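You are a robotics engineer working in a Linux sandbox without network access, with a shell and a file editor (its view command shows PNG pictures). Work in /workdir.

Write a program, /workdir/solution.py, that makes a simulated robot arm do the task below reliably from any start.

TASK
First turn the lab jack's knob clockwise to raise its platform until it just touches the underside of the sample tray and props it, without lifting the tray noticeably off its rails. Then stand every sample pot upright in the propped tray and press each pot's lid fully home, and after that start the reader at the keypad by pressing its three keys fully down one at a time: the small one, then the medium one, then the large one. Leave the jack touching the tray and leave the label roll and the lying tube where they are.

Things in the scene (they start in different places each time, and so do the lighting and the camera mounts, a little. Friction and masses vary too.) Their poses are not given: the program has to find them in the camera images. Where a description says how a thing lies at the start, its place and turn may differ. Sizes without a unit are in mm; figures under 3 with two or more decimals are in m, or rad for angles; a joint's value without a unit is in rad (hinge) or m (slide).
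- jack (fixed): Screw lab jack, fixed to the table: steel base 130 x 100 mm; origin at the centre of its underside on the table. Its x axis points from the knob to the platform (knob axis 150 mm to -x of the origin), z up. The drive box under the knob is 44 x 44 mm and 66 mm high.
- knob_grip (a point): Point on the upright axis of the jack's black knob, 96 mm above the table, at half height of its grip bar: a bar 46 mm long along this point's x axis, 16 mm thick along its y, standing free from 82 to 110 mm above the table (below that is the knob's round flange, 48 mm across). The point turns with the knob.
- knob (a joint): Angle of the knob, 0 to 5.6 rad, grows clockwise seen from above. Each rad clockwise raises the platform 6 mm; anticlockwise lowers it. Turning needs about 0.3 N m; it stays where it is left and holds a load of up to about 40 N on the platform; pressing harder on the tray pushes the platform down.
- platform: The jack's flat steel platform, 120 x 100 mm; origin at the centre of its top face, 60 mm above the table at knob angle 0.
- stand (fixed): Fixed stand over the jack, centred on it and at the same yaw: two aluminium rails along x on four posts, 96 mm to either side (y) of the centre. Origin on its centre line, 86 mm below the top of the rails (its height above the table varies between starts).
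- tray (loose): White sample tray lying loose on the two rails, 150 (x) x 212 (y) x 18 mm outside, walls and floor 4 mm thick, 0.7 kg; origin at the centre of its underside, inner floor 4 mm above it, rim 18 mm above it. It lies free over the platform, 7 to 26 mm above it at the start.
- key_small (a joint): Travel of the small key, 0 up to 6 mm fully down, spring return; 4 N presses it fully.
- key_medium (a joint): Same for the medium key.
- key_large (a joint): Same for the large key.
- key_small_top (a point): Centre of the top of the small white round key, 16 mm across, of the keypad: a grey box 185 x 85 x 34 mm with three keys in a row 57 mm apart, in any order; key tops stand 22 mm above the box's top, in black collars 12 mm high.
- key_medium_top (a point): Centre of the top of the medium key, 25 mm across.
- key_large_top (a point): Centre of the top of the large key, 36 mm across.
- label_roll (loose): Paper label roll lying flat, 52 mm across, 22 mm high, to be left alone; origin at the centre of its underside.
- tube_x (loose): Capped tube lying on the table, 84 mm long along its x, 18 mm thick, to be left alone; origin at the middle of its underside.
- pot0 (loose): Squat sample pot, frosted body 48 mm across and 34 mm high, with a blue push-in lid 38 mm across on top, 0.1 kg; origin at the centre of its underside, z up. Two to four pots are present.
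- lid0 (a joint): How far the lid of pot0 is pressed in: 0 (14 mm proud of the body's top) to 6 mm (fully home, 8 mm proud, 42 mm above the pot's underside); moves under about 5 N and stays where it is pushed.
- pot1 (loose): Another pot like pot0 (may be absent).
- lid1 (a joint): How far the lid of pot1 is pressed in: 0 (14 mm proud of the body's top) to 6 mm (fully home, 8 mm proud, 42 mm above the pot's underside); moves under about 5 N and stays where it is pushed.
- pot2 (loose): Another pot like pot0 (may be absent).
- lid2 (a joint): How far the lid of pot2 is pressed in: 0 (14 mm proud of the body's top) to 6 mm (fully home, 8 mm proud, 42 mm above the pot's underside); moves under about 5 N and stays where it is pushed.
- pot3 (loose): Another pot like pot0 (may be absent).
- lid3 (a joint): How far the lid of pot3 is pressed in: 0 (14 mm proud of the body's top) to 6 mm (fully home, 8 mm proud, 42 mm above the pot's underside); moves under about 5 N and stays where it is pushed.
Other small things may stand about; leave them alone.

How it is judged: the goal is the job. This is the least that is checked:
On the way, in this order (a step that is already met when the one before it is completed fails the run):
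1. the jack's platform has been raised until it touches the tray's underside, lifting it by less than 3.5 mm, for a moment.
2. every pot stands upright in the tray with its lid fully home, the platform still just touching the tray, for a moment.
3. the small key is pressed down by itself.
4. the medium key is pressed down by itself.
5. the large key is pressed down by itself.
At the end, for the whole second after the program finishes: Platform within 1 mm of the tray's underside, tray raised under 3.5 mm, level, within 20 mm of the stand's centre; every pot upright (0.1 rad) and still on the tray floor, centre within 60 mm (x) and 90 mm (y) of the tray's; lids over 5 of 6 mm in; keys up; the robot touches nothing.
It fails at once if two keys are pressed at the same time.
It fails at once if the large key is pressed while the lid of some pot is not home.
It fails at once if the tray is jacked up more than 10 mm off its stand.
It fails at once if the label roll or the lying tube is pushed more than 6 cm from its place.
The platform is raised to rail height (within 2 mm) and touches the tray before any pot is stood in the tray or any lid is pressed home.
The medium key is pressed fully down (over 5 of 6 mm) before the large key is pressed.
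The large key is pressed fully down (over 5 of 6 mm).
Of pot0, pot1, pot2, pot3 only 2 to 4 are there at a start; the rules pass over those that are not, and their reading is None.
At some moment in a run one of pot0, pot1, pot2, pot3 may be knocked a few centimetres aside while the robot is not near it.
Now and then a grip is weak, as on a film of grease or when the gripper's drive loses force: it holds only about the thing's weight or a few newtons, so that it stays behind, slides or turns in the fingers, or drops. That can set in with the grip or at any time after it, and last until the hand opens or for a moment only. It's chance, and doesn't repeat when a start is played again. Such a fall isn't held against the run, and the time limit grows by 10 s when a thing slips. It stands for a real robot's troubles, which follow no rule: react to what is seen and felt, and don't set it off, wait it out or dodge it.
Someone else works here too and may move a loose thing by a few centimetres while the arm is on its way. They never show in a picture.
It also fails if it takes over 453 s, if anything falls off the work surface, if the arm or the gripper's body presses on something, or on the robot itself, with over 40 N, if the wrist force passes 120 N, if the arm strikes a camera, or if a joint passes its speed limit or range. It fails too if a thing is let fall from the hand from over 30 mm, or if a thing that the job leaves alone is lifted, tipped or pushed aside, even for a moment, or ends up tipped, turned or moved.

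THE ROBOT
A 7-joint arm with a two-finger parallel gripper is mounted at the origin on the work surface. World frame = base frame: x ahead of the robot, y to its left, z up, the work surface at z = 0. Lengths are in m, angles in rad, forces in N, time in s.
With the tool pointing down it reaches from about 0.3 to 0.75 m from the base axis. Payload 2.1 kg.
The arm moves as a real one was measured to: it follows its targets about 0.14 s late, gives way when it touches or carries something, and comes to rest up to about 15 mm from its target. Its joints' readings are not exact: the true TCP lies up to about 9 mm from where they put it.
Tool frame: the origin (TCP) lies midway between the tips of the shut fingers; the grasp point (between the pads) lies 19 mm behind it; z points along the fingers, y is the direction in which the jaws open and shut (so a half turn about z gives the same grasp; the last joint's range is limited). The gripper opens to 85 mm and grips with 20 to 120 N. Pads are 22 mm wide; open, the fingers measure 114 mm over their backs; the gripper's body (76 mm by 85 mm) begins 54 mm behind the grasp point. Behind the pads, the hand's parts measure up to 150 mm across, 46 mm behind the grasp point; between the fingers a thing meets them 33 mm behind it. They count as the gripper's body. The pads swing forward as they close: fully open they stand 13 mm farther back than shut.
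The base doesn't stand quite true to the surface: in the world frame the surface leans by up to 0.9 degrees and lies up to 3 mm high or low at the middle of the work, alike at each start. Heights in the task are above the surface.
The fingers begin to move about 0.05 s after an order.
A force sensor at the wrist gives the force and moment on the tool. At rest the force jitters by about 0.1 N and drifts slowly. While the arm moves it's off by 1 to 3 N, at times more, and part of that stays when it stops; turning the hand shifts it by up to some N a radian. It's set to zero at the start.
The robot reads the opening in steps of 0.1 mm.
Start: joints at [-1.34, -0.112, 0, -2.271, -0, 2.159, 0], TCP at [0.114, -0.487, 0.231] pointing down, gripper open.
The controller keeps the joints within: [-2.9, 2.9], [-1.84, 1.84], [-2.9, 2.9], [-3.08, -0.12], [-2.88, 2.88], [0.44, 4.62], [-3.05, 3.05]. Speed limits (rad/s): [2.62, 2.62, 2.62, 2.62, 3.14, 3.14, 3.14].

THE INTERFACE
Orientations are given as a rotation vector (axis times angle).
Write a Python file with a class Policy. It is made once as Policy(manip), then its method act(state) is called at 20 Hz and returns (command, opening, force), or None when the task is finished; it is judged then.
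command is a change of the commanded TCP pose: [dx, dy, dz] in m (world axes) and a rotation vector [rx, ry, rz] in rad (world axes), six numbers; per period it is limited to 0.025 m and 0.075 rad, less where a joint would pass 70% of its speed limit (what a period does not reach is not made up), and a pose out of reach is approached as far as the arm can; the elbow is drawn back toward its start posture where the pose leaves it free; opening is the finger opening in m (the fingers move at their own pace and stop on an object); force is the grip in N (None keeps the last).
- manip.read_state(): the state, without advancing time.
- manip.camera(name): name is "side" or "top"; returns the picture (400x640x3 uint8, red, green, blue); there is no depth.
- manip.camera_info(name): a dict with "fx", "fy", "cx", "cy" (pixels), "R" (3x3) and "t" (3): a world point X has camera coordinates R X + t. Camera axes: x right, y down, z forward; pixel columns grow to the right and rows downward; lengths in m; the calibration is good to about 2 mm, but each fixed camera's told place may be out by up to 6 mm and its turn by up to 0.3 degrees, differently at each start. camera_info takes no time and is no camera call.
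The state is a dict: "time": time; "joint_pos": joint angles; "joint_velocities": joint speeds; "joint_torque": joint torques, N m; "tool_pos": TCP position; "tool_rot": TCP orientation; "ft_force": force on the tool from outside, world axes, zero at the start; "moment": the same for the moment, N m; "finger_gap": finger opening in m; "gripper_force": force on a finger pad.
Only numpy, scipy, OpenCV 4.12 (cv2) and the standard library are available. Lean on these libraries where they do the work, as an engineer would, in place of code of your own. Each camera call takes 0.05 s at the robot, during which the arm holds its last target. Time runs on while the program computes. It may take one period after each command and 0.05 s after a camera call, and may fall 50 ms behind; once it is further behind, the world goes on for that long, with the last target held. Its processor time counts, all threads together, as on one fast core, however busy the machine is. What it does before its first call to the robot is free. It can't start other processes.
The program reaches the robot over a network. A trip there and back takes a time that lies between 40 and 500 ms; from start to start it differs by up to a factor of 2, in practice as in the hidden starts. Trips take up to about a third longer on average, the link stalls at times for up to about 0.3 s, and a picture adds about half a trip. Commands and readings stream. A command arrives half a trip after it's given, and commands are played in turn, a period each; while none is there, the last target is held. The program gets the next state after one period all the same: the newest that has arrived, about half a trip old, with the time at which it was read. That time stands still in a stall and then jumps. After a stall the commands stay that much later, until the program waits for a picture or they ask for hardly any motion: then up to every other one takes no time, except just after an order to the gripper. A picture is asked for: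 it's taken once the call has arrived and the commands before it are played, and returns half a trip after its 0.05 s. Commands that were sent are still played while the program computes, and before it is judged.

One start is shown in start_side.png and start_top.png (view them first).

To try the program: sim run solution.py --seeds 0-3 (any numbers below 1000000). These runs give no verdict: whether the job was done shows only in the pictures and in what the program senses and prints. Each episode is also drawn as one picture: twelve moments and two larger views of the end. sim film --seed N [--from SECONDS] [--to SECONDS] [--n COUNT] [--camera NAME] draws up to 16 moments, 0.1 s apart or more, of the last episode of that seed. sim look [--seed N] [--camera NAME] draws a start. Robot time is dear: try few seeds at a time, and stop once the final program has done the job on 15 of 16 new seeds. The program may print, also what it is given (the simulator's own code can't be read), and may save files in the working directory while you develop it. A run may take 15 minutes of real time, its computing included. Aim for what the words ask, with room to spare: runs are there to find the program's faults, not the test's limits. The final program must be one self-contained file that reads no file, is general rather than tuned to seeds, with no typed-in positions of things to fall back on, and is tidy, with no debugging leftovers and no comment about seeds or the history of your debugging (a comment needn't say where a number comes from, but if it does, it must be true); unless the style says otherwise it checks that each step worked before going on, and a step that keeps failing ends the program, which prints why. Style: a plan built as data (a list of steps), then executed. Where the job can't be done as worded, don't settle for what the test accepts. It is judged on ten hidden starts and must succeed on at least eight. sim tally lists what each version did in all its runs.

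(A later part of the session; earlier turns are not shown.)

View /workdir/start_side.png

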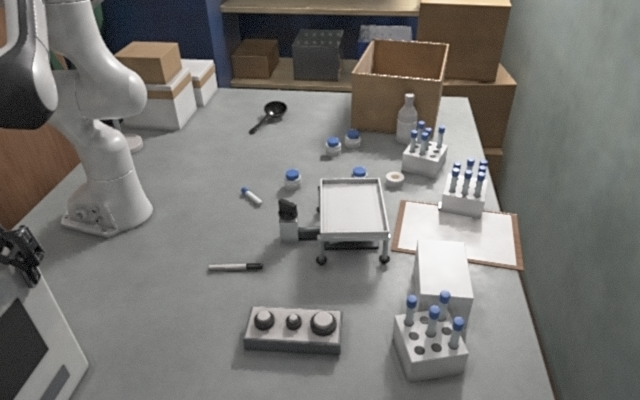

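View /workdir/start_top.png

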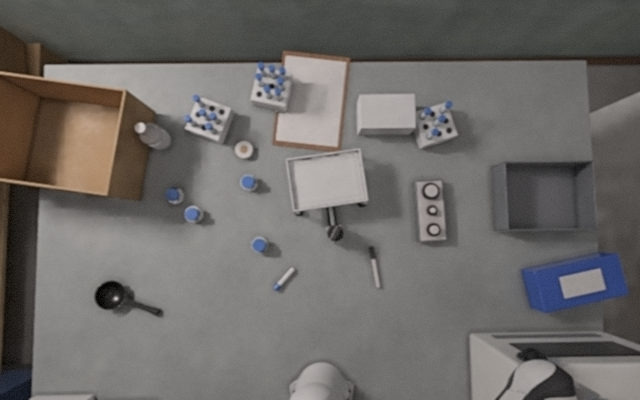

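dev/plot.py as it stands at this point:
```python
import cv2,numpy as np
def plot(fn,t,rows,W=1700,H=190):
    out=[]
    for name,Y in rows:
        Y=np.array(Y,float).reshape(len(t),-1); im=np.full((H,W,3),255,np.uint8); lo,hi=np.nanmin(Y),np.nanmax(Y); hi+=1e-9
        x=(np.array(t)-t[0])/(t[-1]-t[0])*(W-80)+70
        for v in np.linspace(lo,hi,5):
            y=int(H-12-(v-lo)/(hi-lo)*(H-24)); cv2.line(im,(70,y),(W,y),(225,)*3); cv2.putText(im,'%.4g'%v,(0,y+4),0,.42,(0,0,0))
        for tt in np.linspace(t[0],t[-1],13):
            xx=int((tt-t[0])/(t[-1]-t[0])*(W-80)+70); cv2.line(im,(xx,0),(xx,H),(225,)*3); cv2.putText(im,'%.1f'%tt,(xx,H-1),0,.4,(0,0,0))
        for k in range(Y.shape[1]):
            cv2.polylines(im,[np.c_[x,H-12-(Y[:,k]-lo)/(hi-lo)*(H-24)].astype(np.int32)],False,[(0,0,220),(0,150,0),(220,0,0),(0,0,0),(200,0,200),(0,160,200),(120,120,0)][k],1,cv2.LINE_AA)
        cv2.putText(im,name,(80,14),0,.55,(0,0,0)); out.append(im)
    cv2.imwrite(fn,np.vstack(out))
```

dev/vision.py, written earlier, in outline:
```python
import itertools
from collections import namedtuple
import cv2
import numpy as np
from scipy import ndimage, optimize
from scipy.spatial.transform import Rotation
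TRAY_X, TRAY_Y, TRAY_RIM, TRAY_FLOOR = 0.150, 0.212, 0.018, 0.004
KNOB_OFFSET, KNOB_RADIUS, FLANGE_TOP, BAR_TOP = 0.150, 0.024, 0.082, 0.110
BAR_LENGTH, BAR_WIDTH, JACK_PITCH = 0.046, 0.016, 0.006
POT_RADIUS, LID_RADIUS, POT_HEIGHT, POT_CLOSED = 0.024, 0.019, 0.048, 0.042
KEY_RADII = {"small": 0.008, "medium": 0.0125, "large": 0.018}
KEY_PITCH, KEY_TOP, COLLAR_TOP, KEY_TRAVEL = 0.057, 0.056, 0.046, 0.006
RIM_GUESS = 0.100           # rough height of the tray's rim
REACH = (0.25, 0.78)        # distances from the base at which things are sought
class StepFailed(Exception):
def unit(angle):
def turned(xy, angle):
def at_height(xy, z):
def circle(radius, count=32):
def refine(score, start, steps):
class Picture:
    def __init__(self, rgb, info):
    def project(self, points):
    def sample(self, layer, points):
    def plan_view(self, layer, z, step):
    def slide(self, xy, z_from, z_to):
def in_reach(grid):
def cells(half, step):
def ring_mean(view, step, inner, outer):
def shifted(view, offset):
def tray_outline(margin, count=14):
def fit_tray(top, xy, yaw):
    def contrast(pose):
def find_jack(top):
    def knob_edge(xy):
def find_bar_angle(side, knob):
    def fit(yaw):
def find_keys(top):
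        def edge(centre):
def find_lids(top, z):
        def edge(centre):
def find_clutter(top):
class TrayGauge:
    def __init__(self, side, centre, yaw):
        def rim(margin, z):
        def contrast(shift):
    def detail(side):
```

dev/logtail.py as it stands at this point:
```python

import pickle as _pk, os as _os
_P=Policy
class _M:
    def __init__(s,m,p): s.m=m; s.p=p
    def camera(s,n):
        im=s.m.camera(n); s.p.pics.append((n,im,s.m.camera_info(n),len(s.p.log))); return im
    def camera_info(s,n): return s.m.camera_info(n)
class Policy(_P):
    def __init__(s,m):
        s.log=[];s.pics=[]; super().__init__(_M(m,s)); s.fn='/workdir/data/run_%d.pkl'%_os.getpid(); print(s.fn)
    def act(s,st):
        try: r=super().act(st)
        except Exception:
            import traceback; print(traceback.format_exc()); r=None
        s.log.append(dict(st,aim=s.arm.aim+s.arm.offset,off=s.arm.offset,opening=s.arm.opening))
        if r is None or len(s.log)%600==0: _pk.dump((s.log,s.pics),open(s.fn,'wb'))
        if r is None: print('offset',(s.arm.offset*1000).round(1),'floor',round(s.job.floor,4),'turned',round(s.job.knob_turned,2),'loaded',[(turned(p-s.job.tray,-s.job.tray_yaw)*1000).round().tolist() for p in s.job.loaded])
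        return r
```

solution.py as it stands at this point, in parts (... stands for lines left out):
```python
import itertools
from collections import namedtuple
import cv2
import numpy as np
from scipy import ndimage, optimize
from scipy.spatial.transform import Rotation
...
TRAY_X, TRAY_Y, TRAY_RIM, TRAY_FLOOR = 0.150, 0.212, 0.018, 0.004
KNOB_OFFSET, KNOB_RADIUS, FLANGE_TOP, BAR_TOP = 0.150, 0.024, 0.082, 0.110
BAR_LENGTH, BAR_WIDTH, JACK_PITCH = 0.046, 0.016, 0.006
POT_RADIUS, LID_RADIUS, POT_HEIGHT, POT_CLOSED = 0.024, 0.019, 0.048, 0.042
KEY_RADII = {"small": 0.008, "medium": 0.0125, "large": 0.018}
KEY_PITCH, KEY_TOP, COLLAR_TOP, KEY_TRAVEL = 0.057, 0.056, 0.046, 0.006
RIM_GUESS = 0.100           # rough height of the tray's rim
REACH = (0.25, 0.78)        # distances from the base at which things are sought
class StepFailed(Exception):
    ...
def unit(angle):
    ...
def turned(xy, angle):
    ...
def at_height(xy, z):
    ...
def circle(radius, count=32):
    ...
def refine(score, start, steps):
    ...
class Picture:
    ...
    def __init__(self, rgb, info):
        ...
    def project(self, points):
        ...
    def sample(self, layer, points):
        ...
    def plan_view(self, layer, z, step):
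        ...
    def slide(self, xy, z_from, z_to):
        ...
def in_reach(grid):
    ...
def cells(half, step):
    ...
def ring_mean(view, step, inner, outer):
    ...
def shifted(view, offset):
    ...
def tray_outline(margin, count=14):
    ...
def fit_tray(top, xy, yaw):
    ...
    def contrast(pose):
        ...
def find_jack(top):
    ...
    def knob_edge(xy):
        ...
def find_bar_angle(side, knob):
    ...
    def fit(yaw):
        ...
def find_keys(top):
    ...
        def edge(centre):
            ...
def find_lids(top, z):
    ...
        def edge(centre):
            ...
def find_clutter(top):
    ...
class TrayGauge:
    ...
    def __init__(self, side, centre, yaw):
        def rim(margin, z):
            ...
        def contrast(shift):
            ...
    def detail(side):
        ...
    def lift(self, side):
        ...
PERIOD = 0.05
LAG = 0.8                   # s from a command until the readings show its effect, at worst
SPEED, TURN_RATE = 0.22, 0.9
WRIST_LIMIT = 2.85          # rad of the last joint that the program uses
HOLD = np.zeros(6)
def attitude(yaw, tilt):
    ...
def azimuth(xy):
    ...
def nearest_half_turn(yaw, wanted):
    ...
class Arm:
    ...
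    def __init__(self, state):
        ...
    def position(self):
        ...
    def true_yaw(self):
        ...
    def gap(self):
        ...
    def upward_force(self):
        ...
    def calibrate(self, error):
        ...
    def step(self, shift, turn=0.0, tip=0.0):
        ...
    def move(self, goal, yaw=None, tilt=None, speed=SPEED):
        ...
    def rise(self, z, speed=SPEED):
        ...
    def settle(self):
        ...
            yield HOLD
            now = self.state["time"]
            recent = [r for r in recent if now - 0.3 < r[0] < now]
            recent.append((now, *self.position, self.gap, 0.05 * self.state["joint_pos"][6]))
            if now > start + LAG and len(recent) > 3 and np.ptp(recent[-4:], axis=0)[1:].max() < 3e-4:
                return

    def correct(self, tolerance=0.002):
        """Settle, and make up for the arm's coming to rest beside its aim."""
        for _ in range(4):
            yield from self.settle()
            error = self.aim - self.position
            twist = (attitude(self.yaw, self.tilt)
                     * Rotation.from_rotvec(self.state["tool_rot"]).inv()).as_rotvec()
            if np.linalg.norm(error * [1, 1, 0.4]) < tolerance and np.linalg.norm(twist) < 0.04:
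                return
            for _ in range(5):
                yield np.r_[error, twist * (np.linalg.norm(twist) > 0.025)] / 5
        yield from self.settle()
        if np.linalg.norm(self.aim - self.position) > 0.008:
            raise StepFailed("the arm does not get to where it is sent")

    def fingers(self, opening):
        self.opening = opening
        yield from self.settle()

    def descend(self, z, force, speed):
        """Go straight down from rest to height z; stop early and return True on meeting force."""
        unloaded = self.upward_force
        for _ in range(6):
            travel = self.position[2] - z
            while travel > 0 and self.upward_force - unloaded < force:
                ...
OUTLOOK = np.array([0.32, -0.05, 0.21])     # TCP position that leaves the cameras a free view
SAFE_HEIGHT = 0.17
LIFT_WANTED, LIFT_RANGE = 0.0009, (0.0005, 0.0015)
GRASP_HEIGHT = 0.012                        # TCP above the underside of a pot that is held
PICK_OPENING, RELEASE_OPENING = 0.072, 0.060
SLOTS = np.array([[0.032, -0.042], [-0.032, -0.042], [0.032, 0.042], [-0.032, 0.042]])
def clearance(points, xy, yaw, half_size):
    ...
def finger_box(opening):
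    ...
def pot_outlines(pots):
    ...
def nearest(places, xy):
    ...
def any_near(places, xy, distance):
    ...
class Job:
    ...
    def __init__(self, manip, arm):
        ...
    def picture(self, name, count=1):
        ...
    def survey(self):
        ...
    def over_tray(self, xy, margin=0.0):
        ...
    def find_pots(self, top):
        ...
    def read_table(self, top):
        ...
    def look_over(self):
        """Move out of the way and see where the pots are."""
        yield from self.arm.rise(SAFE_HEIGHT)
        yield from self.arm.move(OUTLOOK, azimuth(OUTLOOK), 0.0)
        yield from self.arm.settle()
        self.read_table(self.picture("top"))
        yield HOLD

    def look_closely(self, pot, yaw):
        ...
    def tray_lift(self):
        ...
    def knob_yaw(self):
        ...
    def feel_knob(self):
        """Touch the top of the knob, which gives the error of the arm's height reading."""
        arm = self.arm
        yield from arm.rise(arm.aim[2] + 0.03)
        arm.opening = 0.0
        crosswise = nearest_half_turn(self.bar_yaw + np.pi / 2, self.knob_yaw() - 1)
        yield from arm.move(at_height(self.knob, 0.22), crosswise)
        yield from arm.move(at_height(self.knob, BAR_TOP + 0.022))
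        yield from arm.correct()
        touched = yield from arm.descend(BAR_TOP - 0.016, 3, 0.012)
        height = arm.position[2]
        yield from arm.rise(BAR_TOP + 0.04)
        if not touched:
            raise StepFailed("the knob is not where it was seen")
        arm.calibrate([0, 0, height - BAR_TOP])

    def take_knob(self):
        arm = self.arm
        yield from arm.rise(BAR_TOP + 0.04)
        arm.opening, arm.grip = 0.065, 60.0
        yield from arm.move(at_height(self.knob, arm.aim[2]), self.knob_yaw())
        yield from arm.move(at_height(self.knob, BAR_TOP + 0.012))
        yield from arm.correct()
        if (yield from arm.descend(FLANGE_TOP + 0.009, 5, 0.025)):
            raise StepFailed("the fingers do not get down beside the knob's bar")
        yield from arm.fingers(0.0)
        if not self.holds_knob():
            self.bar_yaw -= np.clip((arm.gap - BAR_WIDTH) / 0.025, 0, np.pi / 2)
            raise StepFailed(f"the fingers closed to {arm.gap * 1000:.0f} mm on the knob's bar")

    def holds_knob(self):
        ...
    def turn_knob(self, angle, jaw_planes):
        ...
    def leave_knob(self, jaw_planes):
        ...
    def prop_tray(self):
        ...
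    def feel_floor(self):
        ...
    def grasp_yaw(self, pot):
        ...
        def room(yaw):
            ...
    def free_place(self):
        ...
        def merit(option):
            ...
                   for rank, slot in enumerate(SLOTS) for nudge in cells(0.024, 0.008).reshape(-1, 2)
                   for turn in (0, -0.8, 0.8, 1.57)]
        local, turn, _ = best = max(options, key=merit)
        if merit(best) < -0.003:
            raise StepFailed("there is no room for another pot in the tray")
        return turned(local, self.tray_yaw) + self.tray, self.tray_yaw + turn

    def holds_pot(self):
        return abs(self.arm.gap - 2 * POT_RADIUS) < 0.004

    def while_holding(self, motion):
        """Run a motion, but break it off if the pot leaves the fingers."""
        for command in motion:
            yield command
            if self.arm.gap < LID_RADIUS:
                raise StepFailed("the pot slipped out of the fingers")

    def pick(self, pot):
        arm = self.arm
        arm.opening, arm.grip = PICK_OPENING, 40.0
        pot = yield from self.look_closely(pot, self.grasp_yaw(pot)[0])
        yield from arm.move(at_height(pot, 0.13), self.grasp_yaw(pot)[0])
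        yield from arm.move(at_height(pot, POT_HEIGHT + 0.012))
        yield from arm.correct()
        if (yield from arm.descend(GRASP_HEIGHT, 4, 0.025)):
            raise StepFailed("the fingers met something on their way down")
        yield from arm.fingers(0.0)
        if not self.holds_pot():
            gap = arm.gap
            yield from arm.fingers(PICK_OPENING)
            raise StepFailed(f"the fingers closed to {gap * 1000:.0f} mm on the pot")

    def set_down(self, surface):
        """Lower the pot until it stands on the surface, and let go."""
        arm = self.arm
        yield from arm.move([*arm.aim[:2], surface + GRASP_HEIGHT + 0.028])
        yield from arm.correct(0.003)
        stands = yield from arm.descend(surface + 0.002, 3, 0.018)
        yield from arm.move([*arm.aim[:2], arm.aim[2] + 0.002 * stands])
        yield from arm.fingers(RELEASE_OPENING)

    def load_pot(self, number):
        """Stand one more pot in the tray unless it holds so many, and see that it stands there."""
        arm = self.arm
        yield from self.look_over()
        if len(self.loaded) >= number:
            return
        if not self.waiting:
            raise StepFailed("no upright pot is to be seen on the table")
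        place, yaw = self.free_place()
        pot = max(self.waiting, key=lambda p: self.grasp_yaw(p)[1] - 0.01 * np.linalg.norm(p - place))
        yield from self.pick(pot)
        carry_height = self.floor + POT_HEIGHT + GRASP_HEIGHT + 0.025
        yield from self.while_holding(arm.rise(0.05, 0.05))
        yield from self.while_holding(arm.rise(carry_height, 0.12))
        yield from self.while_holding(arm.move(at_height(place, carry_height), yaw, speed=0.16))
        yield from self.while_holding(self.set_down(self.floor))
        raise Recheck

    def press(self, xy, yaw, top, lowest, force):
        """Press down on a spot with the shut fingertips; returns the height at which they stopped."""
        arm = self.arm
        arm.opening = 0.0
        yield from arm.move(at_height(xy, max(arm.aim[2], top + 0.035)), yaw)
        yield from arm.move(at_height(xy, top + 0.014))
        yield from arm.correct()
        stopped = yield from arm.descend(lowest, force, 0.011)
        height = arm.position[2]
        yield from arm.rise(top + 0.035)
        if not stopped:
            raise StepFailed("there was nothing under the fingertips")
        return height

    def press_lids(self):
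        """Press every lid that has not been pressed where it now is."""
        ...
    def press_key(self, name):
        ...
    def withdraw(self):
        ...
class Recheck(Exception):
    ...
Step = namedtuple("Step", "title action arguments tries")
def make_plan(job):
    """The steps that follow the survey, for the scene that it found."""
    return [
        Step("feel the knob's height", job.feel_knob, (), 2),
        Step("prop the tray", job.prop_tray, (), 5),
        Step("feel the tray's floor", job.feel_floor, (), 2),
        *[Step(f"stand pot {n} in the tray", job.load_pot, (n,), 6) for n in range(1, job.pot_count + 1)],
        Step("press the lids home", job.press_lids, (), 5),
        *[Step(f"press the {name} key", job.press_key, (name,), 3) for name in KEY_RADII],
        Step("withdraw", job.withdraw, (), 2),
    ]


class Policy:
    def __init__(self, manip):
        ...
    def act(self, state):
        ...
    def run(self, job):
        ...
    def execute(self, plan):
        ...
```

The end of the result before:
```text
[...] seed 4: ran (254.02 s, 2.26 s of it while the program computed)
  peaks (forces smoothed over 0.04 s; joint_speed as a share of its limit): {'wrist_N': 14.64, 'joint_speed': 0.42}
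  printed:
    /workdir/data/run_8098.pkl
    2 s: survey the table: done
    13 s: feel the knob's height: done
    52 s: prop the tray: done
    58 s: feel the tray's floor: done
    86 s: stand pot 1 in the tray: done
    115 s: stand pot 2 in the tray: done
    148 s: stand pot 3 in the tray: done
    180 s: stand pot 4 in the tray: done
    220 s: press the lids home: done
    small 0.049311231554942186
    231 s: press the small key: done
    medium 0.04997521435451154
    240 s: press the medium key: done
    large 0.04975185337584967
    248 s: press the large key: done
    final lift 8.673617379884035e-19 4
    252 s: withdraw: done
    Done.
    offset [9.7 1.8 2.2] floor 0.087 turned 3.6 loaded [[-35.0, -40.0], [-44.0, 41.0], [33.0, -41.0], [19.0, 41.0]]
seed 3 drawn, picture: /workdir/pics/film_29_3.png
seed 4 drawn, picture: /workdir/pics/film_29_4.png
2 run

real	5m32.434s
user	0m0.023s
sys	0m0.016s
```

```bash
cd /workdir; cat > dev/p3.py <<'E'
import pickle,sys; sys.path.insert(0,'dev')
from plot import *
from vision import *
L,P=pickle.load(open(sys.argv[1],'rb'))
t0,t1=map(float,sys.argv[2:4])
top=Picture(*P[0][1:3]); c,yaw,k=find_jack(top)
S=[p for p in P if p[0]=='side']
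G=TrayGauge(Picture(np.mean([S[0][1],S[1][1]],0),S[0][2]),c,yaw)
print([(round(L[min(p[3],len(L)-1)]['time']),float(round(G.lift(Picture(*p[1:3]))*1000,1))) for p in S])
L=[l for l in L if t0<=l['time']<=t1]
g=lambda k:np.array([l[k] for l in L])
t=g('time')
plot('pics/a.png',t,[('aim-pos',np.clip((g('aim')-g('tool_pos'))*1000,-15,15)),('z',np.c_[g('aim')[:,2],g('tool_pos')[:,2]]-g('off')[:,2:]),('F',g('ft_force')),('Mz',g('moment')[:,2]),('gap',g('finger_gap')),('gf',g('gripper_force'))],H=220)
E
python3 dev/p3.py data/run_8097.pkl 0 1000;python3 dev/p3.py data/run_8098.pkl 148 254
```

View /workdir/pics/a.png

View /workdir/pics/film_29_4.png

```text
[(0, 0.0), (0, 0.0), (13, 0.0), (22, 0.0), (23, 0.0), (25, 0.0), (27, 0.0), (29, 0.0), (31, 0.0), (32, 0.0), (34, 0.0), (36, 0.0), (38, 0.0), (40, 0.0), (42, 0.0), (44, 0.0), (56, 0.0), (58, 1.0), (232, 0.2)]
[(0, 0.0), (0, 0.0), (13, 0.0), (21, -0.1), (22, -0.1), (24, -0.1), (26, 0.0), (28, -0.1), (29, -0.1), (31, 0.0), (33, 0.0), (34, 0.0), (36, 0.0), (38, 0.0), (39, 0.0), (41, 0.0), (43, 0.0), (45, 0.0), (46, 0.0), (48, 0.0), (50, 0.5), (252, 0.0)]
```

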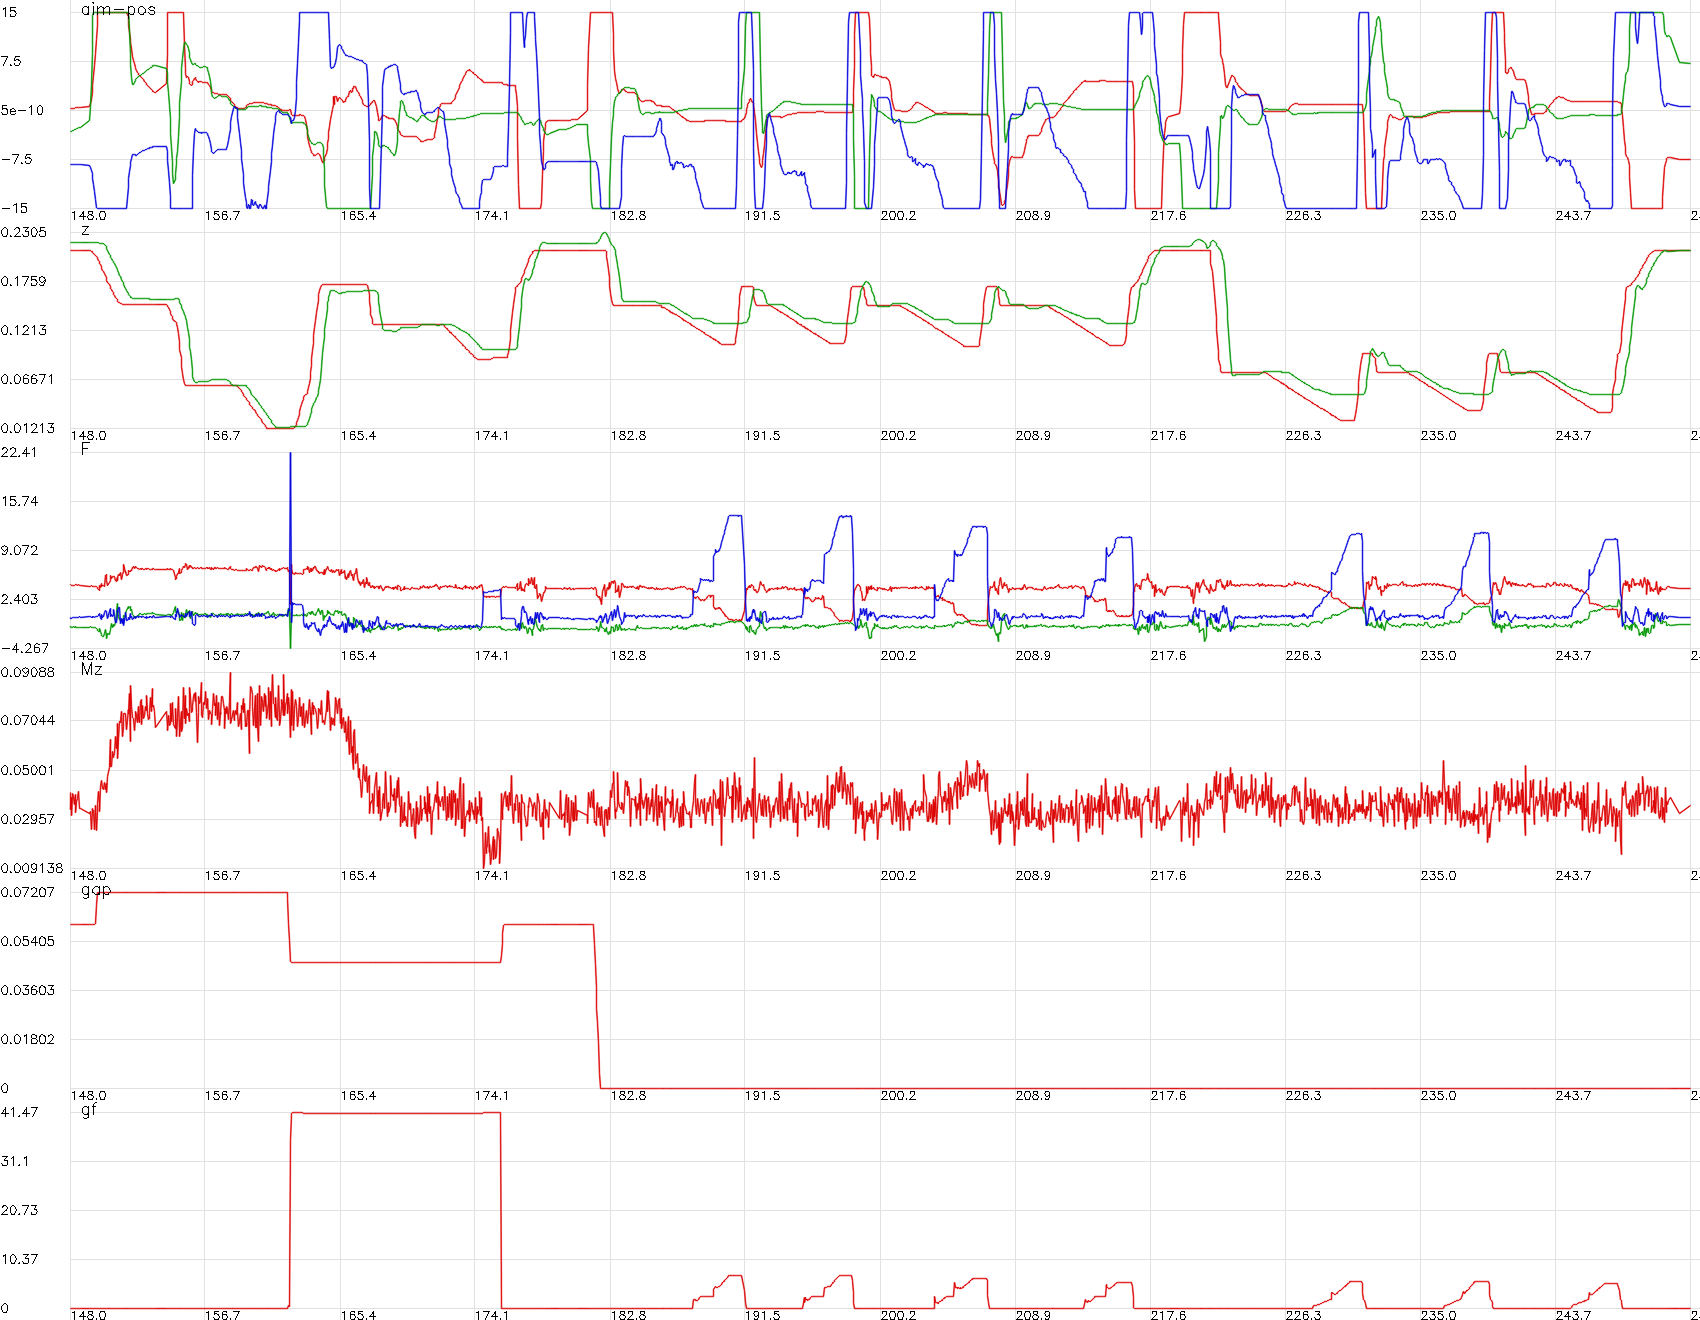

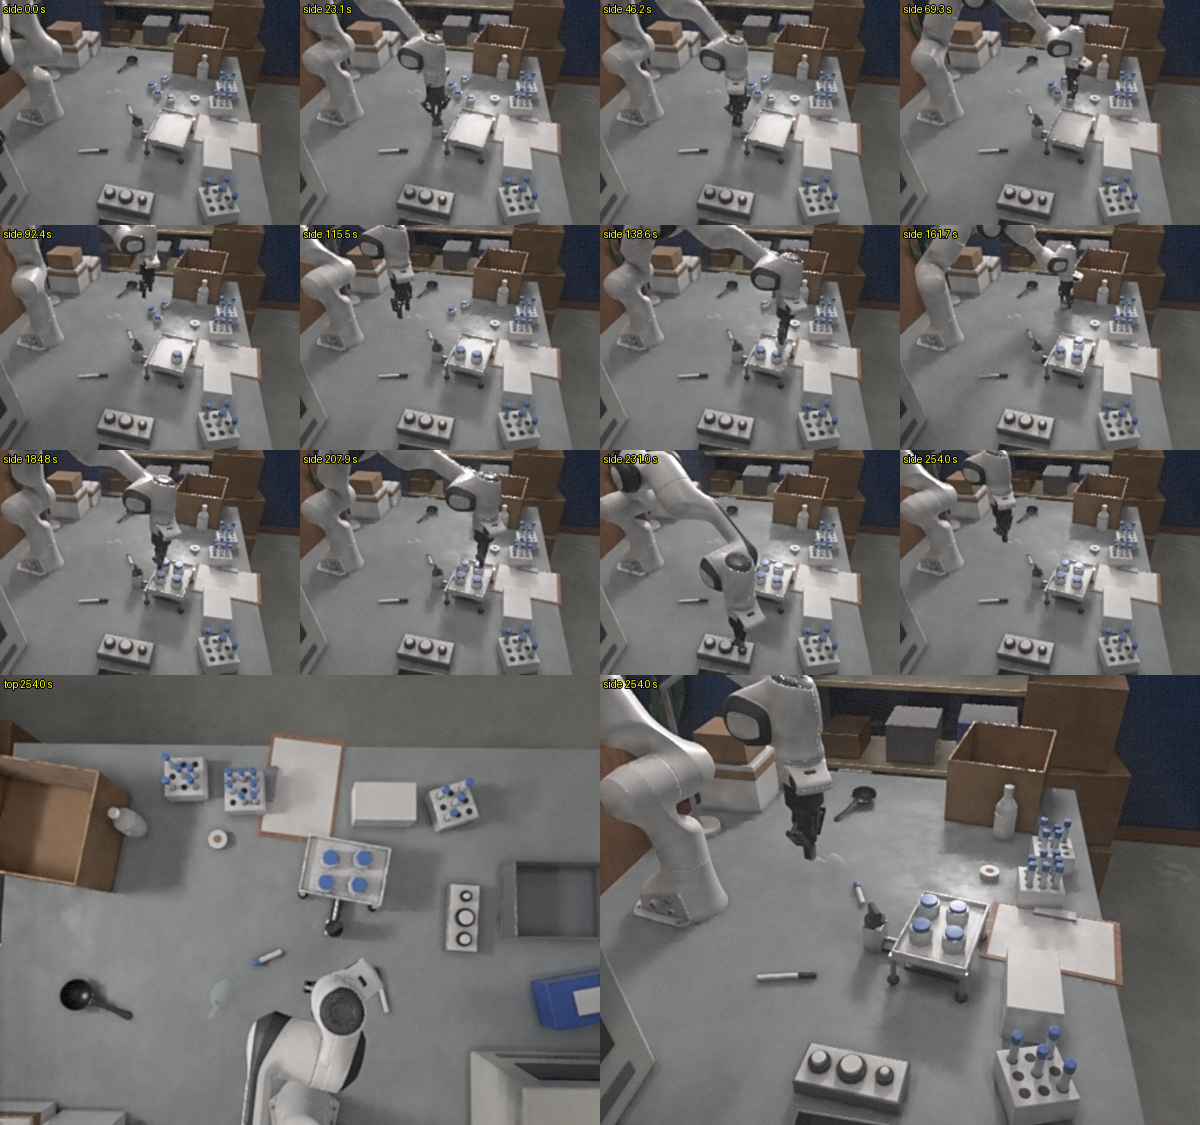

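```bash
cd /workdir; cat > dev/p4.py <<'E'
import pickle,sys; sys.path.insert(0,'.')
from solution import *
for fn in sys.argv[1:]:
  L,P=pickle.load(open(fn,'rb'))
  print(fn)
  T=[p for p in P if p[0]=='top']
  for i in range(1,len(L)):
    a,b=L[i-1],L[i]
    pos=a['tool_pos']-a['off']; yaw=azimuth(Rotation.from_rotvec(a['tool_rot']).apply([1,0,0]))
    if a['opening']==PICK_OPENING and b['opening']==0 and pos[2]<.04:
        p=[p for p in T if p[3]<i][-1]; l=nearest(find_lids(Picture(*p[1:3]),.048),pos[:2])
        print(' pick %.0f'%a['time'],(pos*1000).round(),'yaw %.2f'%yaw,'seen-hand',(turned(l-pos[:2],-yaw)*1000).round(1),'gap',L[i+40]['finger_gap'],'hand moved',(turned((L[i+22]['tool_pos']-a['tool_pos'])[:2],-yaw)*1000).round(1))
    if a['opening']==0 and b['opening']==RELEASE_OPENING:
        p=[p for p in T if p[3]>i]
        if not p: continue
        l=nearest(find_lids(Picture(*p[0][1:3]),pos[2]+.036),pos[:2])
        print('   place',(pos*1000).round(),'aim err',((a['aim']-a['tool_pos'])*1000).round(1),'seen-hand',(turned(l-pos[:2],-yaw)*1000).round(1),'gap',a['finger_gap'])
E
python3 dev/p4.py data/run_8097.pkl data/run_8098.pkl
```

```text
data/run_8097.pkl
 pick 81 [600. 217.  12.] yaw 0.37 seen-hand [ 0.7 -0.1] gap 0.046255 hand moved [0.7 0.2]
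   place [653. -95.  95.] aim err [-2.  -0.1 -7. ] seen-hand [0.9 0.1] gap 0.046255
 pick 110 [439. 251.  14.] yaw 0.55 seen-hand [0.1 0.2] gap 0.045965 hand moved [ 1.2 -0. ]
   place [582. -96. 100.] aim err [  5.1  -0.7 -13.2] seen-hand [0.4 0.5] gap 0.045965
 pick 145 [553. 386.  13.] yaw 0.63 seen-hand [-0.2 -0.1] gap 0.046255 hand moved [1.3 0.4]
   place [643. -11.  95.] aim err [ 5.7 -0.  -8.5] seen-hand [ 0.1 -0.8] gap 0.046255
data/run_8098.pkl
 pick 72 [577. 208.  12.] yaw 0.37 seen-hand [1.3 0.9] gap 0.046835 hand moved [0.9 0.3]
   place [ 638. -140.   99.] aim err [-0.9 -1.3 -7.1] seen-hand [-0.1  0. ] gap 0.04669
 pick 100 [502. 246.  12.] yaw -0.22 seen-hand [1.5 1.3] gap 0.04611 hand moved [1.5 1.6]
   place [ 575. -129.  100.] aim err [-0.9 -0.9 -5.8] seen-hand [-4.3  1. ] gap 0.04611
 pick 128 [461. 322.  12.] yaw 0.64 seen-hand [-0.6  0.2] gap 0.045965 hand moved [1.3 0.6]
   place [646. -58. 113.] aim err [  5.8  -0.7 -20.4] seen-hand [-9.7 -0.7] gap 0.04437
 pick 162 [523. 400.  13.] yaw 0.67 seen-hand [-0.1 -0.2] gap 0.04611 hand moved [1.7 0.9]
   place [577. -46.  99.] aim err [ 4.2 -0.5 -8.6] seen-hand [ 0.1 -0.9] gap 0.04611
```

```bash
cd /workdir; python3 dev/p3.py data/run_8098.pkl 122 148 >/dev/null; sim film --seed 4 --from 127 --to 145 --n 16 --camera side
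```

View /workdir/pics/a.png

```text
picture: /workdir/pics/part_0_4.png
```

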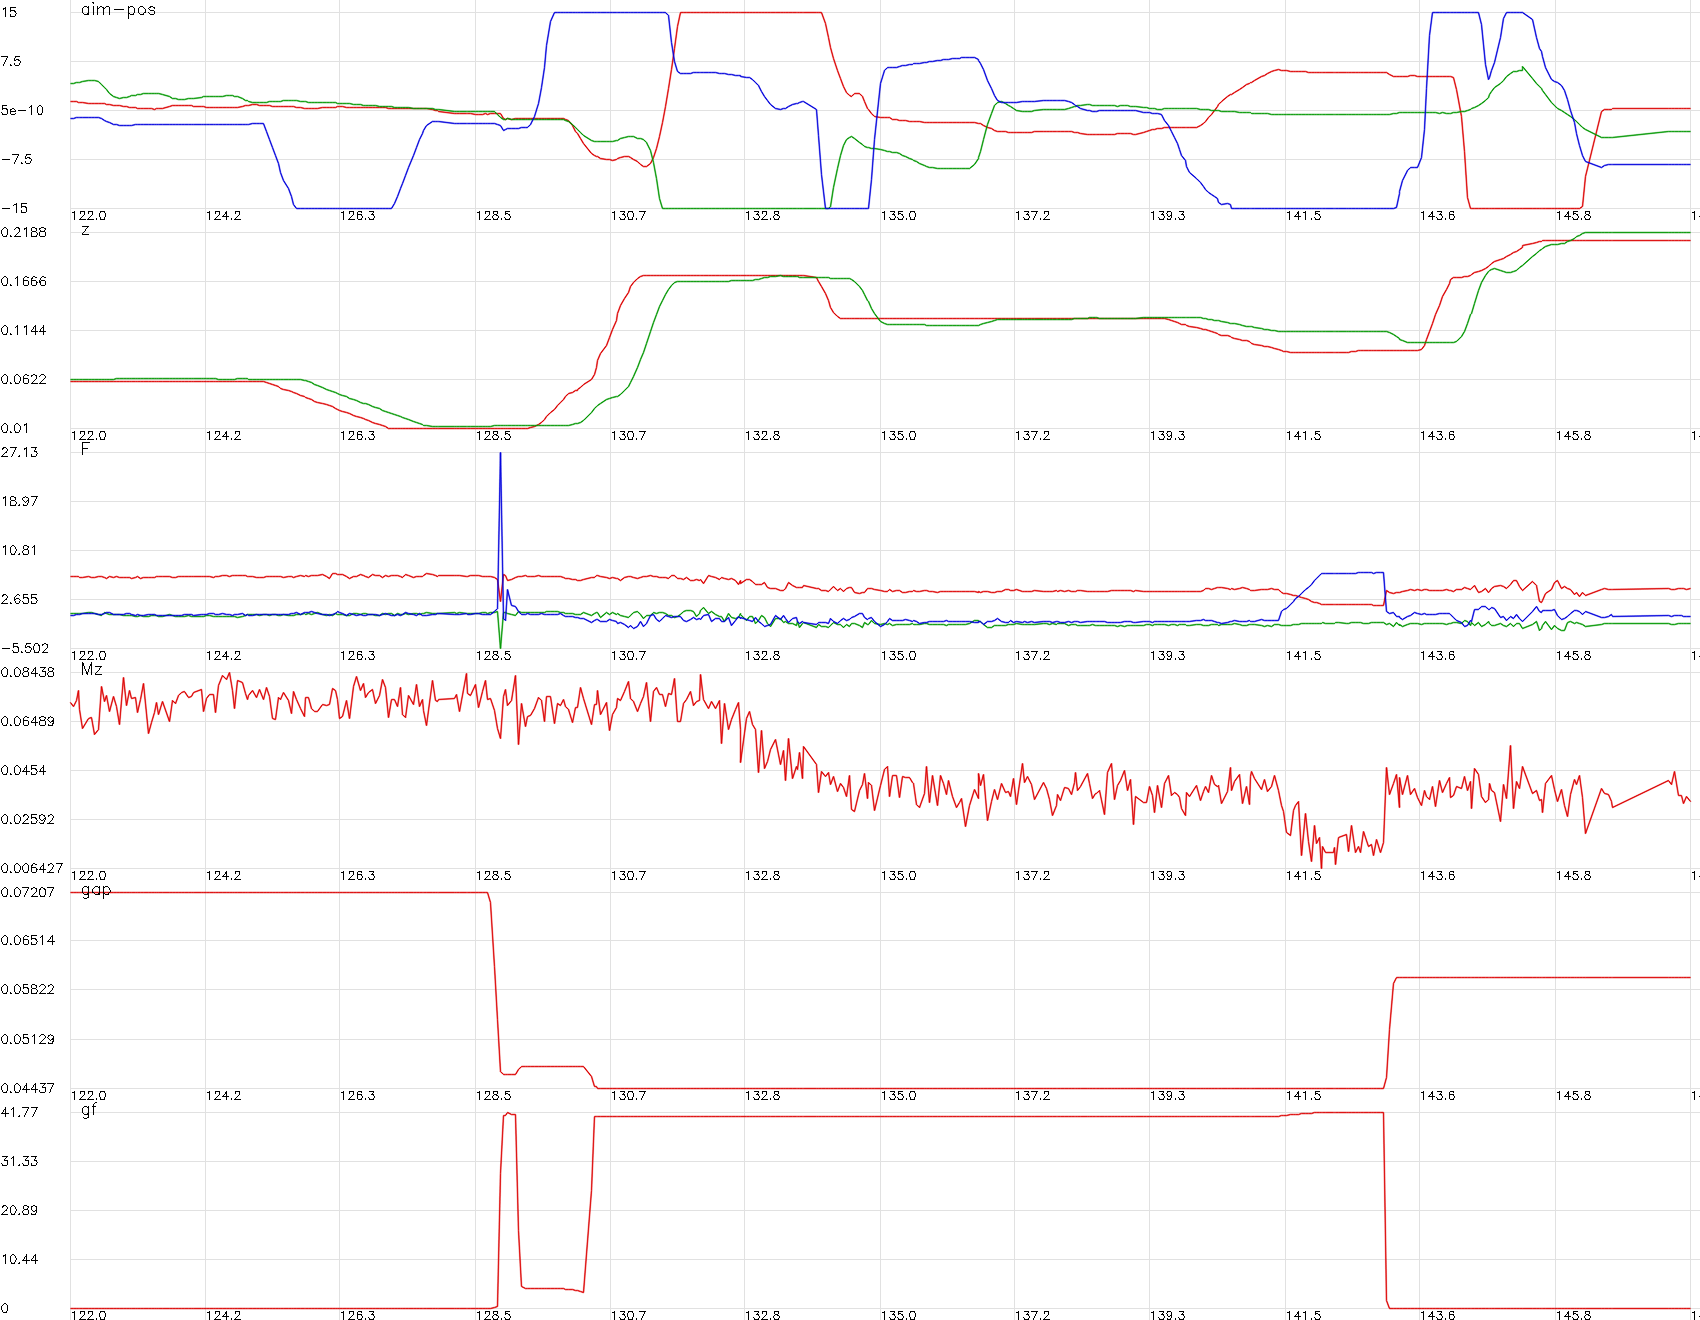

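```bash
cd /workdir; python3 - <<'E'
s=open('/workdir/dev/control.py').read()
a=s.index("    def correct("); b=s.index("    def fingers(")
s=s[:a]+'''    def correct(self, tolerance=0.002):
        """Settle, and make up for the arm's coming to rest beside its aim.

        The height is taken as it is: going up again would reverse the friction in the joints.
        """
        for _ in range(4):
            yield from self.settle()
            self.aim = np.r_[self.aim[:2], self.position[2]]
            error = self.aim - self.position
            twist = (attitude(self.yaw, self.tilt)
                     * Rotation.from_rotvec(self.state["tool_rot"]).inv()).as_rotvec()
            if np.linalg.norm(error) < tolerance and np.linalg.norm(twist) < 0.04:
                return
            for _ in range(5):
                yield np.r_[error, twist * (np.linalg.norm(twist) > 0.025)] / 5
        yield from self.settle()
        if np.linalg.norm((self.aim - self.position)[:2]) > 0.008:
            raise StepFailed("the arm does not get to where it is sent")

'''+s[b:]
a=s.index("    def holds_pot("); b=s.index("    def press(self")
s=s[:a]+'''    def holds_pot(self):
        """True while the fingers grip a pot's body with their full force."""
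        arm = self.arm
        return abs(arm.gap - 2 * POT_RADIUS) < 0.003 and arm.state["gripper_force"] > arm.grip / 2

    def pick(self, pot):
        """Take a pot and lift it to the carrying height; put it back if the grip is not sound."""
        arm = self.arm
        arm.opening, arm.grip = PICK_OPENING, 40.0
        pot = yield from self.look_closely(pot, self.grasp_yaw(pot)[0])
        yield from arm.move(at_height(pot, 0.13), self.grasp_yaw(pot)[0])
        yield from arm.move(at_height(pot, POT_HEIGHT + 0.016))
        yield from arm.correct()
        if (yield from arm.descend(GRASP_HEIGHT, 4, 0.025)):
            raise StepFailed("the fingers met something on their way down")
        yield from arm.fingers(0.0)
        for command in itertools.chain(arm.rise(0.05, 0.04), arm.rise(self.carry_height, 0.1)):
            if not self.holds_pot():
                reason = f"poor grip: {arm.gap * 1000:.0f} mm, {arm.state['gripper_force']:.0f} N"
                yield command
                yield from arm.settle()
                if arm.gap > LID_RADIUS:
                    yield from self.set_down(0.0, PICK_OPENING)
                raise StepFailed(reason)
            yield command

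    @property
    def carry_height(self):
        return self.floor + POT_HEIGHT + GRASP_HEIGHT + 0.03

    def carry(self, place, yaw):
        """Bring the pot to just above its place, leaving more room under it if it may have slid."""
        arm, sound = self.arm, True
        for command in arm.move(at_height(place, self.carry_height), yaw, speed=0.16):
            yield command
            sound = sound and self.holds_pot()
            if arm.gap < LID_RADIUS:
                raise StepFailed("the pot slipped out of the fingers")
        yield from arm.move(at_height(place, self.floor + GRASP_HEIGHT + (0.04 if sound else 0.06)))
        yield from arm.correct(0.003)

    def set_down(self, surface, opening):
        """Lower the pot until it stands on the surface, and let go."""
        arm = self.arm
        if (yield from arm.descend(surface + 0.002, 3, 0.02)):
            yield from arm.rise(arm.position[2] - 0.004)
        yield from arm.fingers(opening)

    def load_pot(self, number):
        """Stand one more pot in the tray, unless that many are seen standing there."""
        yield from self.look_over()
        if len(self.loaded) >= number:
            return
        if not self.waiting:
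            raise StepFailed("no upright pot is to be seen on the table")
        place, yaw = self.free_place()
        pot = max(self.waiting, key=lambda p: self.grasp_yaw(p)[1] - 0.01 * np.linalg.norm(p - place))
        yield from self.pick(pot)
        yield from self.carry(place, yaw)
        yield from self.set_down(self.floor, RELEASE_OPENING)
        raise Recheck

'''+s[b:]
s=s.replace("top + 0.014","top + 0.016")
s=s.replace('''        yield from self.arm.rise(SAFE_HEIGHT)
        yield from self.arm.move(OUTLOOK, azimuth(OUTLOOK), 0.0)
        yield from self.arm.settle()
''','''        arm = self.arm
        if np.linalg.norm(arm.aim - OUTLOOK) > 0.001:
            yield from arm.rise(SAFE_HEIGHT)
            yield from arm.move(OUTLOOK, azimuth(OUTLOOK), 0.0)
            yield from arm.settle()
''')
s=s.replace('''        *[Step(f"press the {name} key"''','''        Step("keep the tray propped", job.prop_tray, (), 3),
        *[Step(f"press the {name} key"''')
s=s.replace('''        yield from arm.rise(BAR_TOP + 0.04)
        arm.opening, arm.grip = 0.065''','''        yield from arm.rise(BAR_TOP + 0.04)
        arm.opening, arm.grip = 0.065''')
open('/workdir/dev/control.py','w').write(s)
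s=open('/workdir/dev/logtail.py').read()
s=s.replace("        im=s.m.camera(n);","        if n=='top' and _SIDE and len(s.p.log)>100: s.camera('side')\n        im=s.m.camera(n);").replace("_P=Policy","_P=Policy\n_SIDE=True")
open('/workdir/dev/logtail.py','w').write(s)
E
cat > dev/b.sh <<'E'
cd /workdir; cat dev/vision.py dev/control.py > solution.py; cat solution.py dev/logtail.py > dev/t.py
E
sh dev/b.sh; sim run dev/t.py --seeds 7-8 | tee out.txt; for f in $(grep -o 'data/run_.*pkl' out.txt); do python3 dev/p3.py $f 0 1000; python3 dev/p4.py $f; done
```

```text
seed 7: ran (288.03 s, 3.34 s of it while the program computed)
  peaks (forces smoothed over 0.04 s; joint_speed as a share of its limit): {'wrist_N': 12.94, 'joint_speed': 0.42}; upsets: ['pot1 knocked at 33.3 s']
  printed:
    /workdir/data/run_13015.pkl
    2 s: survey the table: done
    11 s: feel the knob's height: done
    35 s: prop the tray: done
    41 s: feel the tray's floor: done
    61 s: stand pot 1 in the tray: poor grip: 47 mm, 13 N
    91 s: stand pot 1 in the tray: done
    117 s: stand pot 2 in the tray: done
    137 s: stand pot 3 in the tray: poor grip: 47 mm, 8 N
    172 s: stand pot 3 in the tray: done
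    204 s: stand pot 4 in the tray: done
    242 s: press the lids home: done
    254 s: keep the tray propped: done
    small 0.0491091390241644
    265 s: press the small key: done
    medium 0.04964067326607936
    273 s: press the medium key: done
    large 0.049478232350241236
    281 s: press the large key: done
    final lift 0.0015000000000000013 4
    286 s: withdraw: done
    Done.
    offset [7.5 4.2 2.3] floor 0.0767 turned 2.07 loaded [[-28.0, -40.0], [-25.0, 41.0], [36.0, -41.0], [36.0, 41.0]]
seed 8: ran (207.45 s, 2.16 s of it while the program computed)
  peaks (forces smoothed over 0.04 s; joint_speed as a share of its limit): {'wrist_N': 15.65, 'joint_speed': 0.43}; upsets: ['pot2 knocked at 17.2 s', 'pot0 was moved 16 mm at 71.6 s']
  printed:
    /workdir/data/run_13016.pkl
    2 s: survey the table: done
    13 s: feel the knob's height: done
    60 s: prop the tray: done
    66 s: feel the tray's floor: done
    97 s: stand pot 1 in the tray: done
    127 s: stand pot 2 in the tray: done
    153 s: press the lids home: done
    171 s: keep the tray propped: done
    small 0.04972644277112728
    182 s: press the small key: done
    medium 0.04931796481948157
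    191 s: press the medium key: done
    large 0.0494952580321036
    201 s: press the large key: done
    final lift 0.00020000000000000096 2
    206 s: withdraw: done
    Done.
    offset [5.  4.5 2.2] floor 0.0823 turned 3.05 loaded [[-27.0, -43.0], [36.0, -42.0]]
seed 7 drawn, picture: /workdir/pics/film_31_7.png
seed 8 drawn, picture: /workdir/pics/film_31_8.png
2 run
[(0, 0.0), (0, 0.0), (11, 0.0), (20, 0.0), (21, 0.0), (23, 0.0), (24, 0.0), (26, 0.0), (27, 0.0), (29, 0.0), (30, 0.0), (32, 0.0), (33, 1.0), (44, 1.1), (47, 0.8), (65, 1.1), (69, 0.8), (90, 0.9), (91, 0.9), (94, 0.9), (116, 0.5), (117, 0.5), (121, 0.6), (141, 0.5), (146, 0.7), (171, 0.3), (172, 0.3), (176, 0.3), (203, 0.1), (204, 0.1), (241, 0.1), (242, 0.1), (250, 1.7), (252, 1.4), (285, 1.5), (286, 1.5)]
data/run_13015.pkl
 pick 54 [579. 202.  12.] yaw 0.36 seen-hand [1.  1.1] gap 0.045965 hand moved [0.8 0.3]
 pick 77 [579. 197.  12.] yaw 0.35 seen-hand [2.1 0.4] gap 0.04611 hand moved [1.1 0.2]
   place [647. -86.  89.] aim err [-1.2 -1.3 -4. ] seen-hand [ 2.5 -0.3] gap 0.04611
 pick 102 [425. 158.  12.] yaw 0.37 seen-hand [ 2. -0.] gap 0.04611 hand moved [0.8 0.1]
   place [584. -78.  89.] aim err [-1.1 -1.2 -4. ] seen-hand [2.7 0.2] gap 0.04611
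 pick 129 [568. 416.  12.] yaw 0.65 seen-hand [ 1.9 -0.1] gap 0.0464 hand moved [1.5 0.4]
 pick 154 [573. 411.  12.] yaw 0.64 seen-hand [ 1.9 -0.2] gap 0.046255 hand moved [1.3 0.4]
   place [656.  -4.  88.] aim err [-0.1  0.1 -4. ] seen-hand [ 4.2 -0.8] gap 0.046255
 pick 186 [421. 391.  13.] yaw 0.77 seen-hand [2.1 0. ] gap 0.046255 hand moved [1.5 0.4]
   place [594.   4.  88.] aim err [-1.6  0.1 -4. ] seen-hand [ 5.  -1.9] gap 0.046255
[(0, 0.0), (0, 0.0), (13, 0.1), (24, 0.1), (26, 0.1), (27, 0.1), (29, 0.1), (30, 0.0), (32, 0.1), (34, 0.1), (35, 0.1), (37, 0.1), (38, 0.1), (40, 0.1), (42, 0.1), (43, 0.1), (45, 0.1), (58, 0.7), (68, 0.6), (72, 0.1), (96, 0.8), (97, 0.8), (102, 0.6), (126, 0.7), (127, 0.7), (152, -0.1), (153, -0.1), (164, 1.8), (165, 1.5), (167, 0.3), (169, 0.9), (204, 0.7), (205, 0.2)]
data/run_13016.pkl
 pick 80 [625. 204.  12.] yaw 0.34 seen-hand [1.8 0.1] gap 0.04611 hand moved [1.5 0.3]
   place [643. -83.  95.] aim err [ 1.4 -0.2 -4. ] seen-hand [ 1.2 -0.6] gap 0.04611
 pick 110 [466. 458.  12.] yaw 0.80 seen-hand [ 1.1 -0.2] gap 0.046255 hand moved [1.6 0.3]
   place [583. -90.  93.] aim err [-1.8  0.  -4. ] seen-hand [ 1.8 -0.6] gap 0.046255
```

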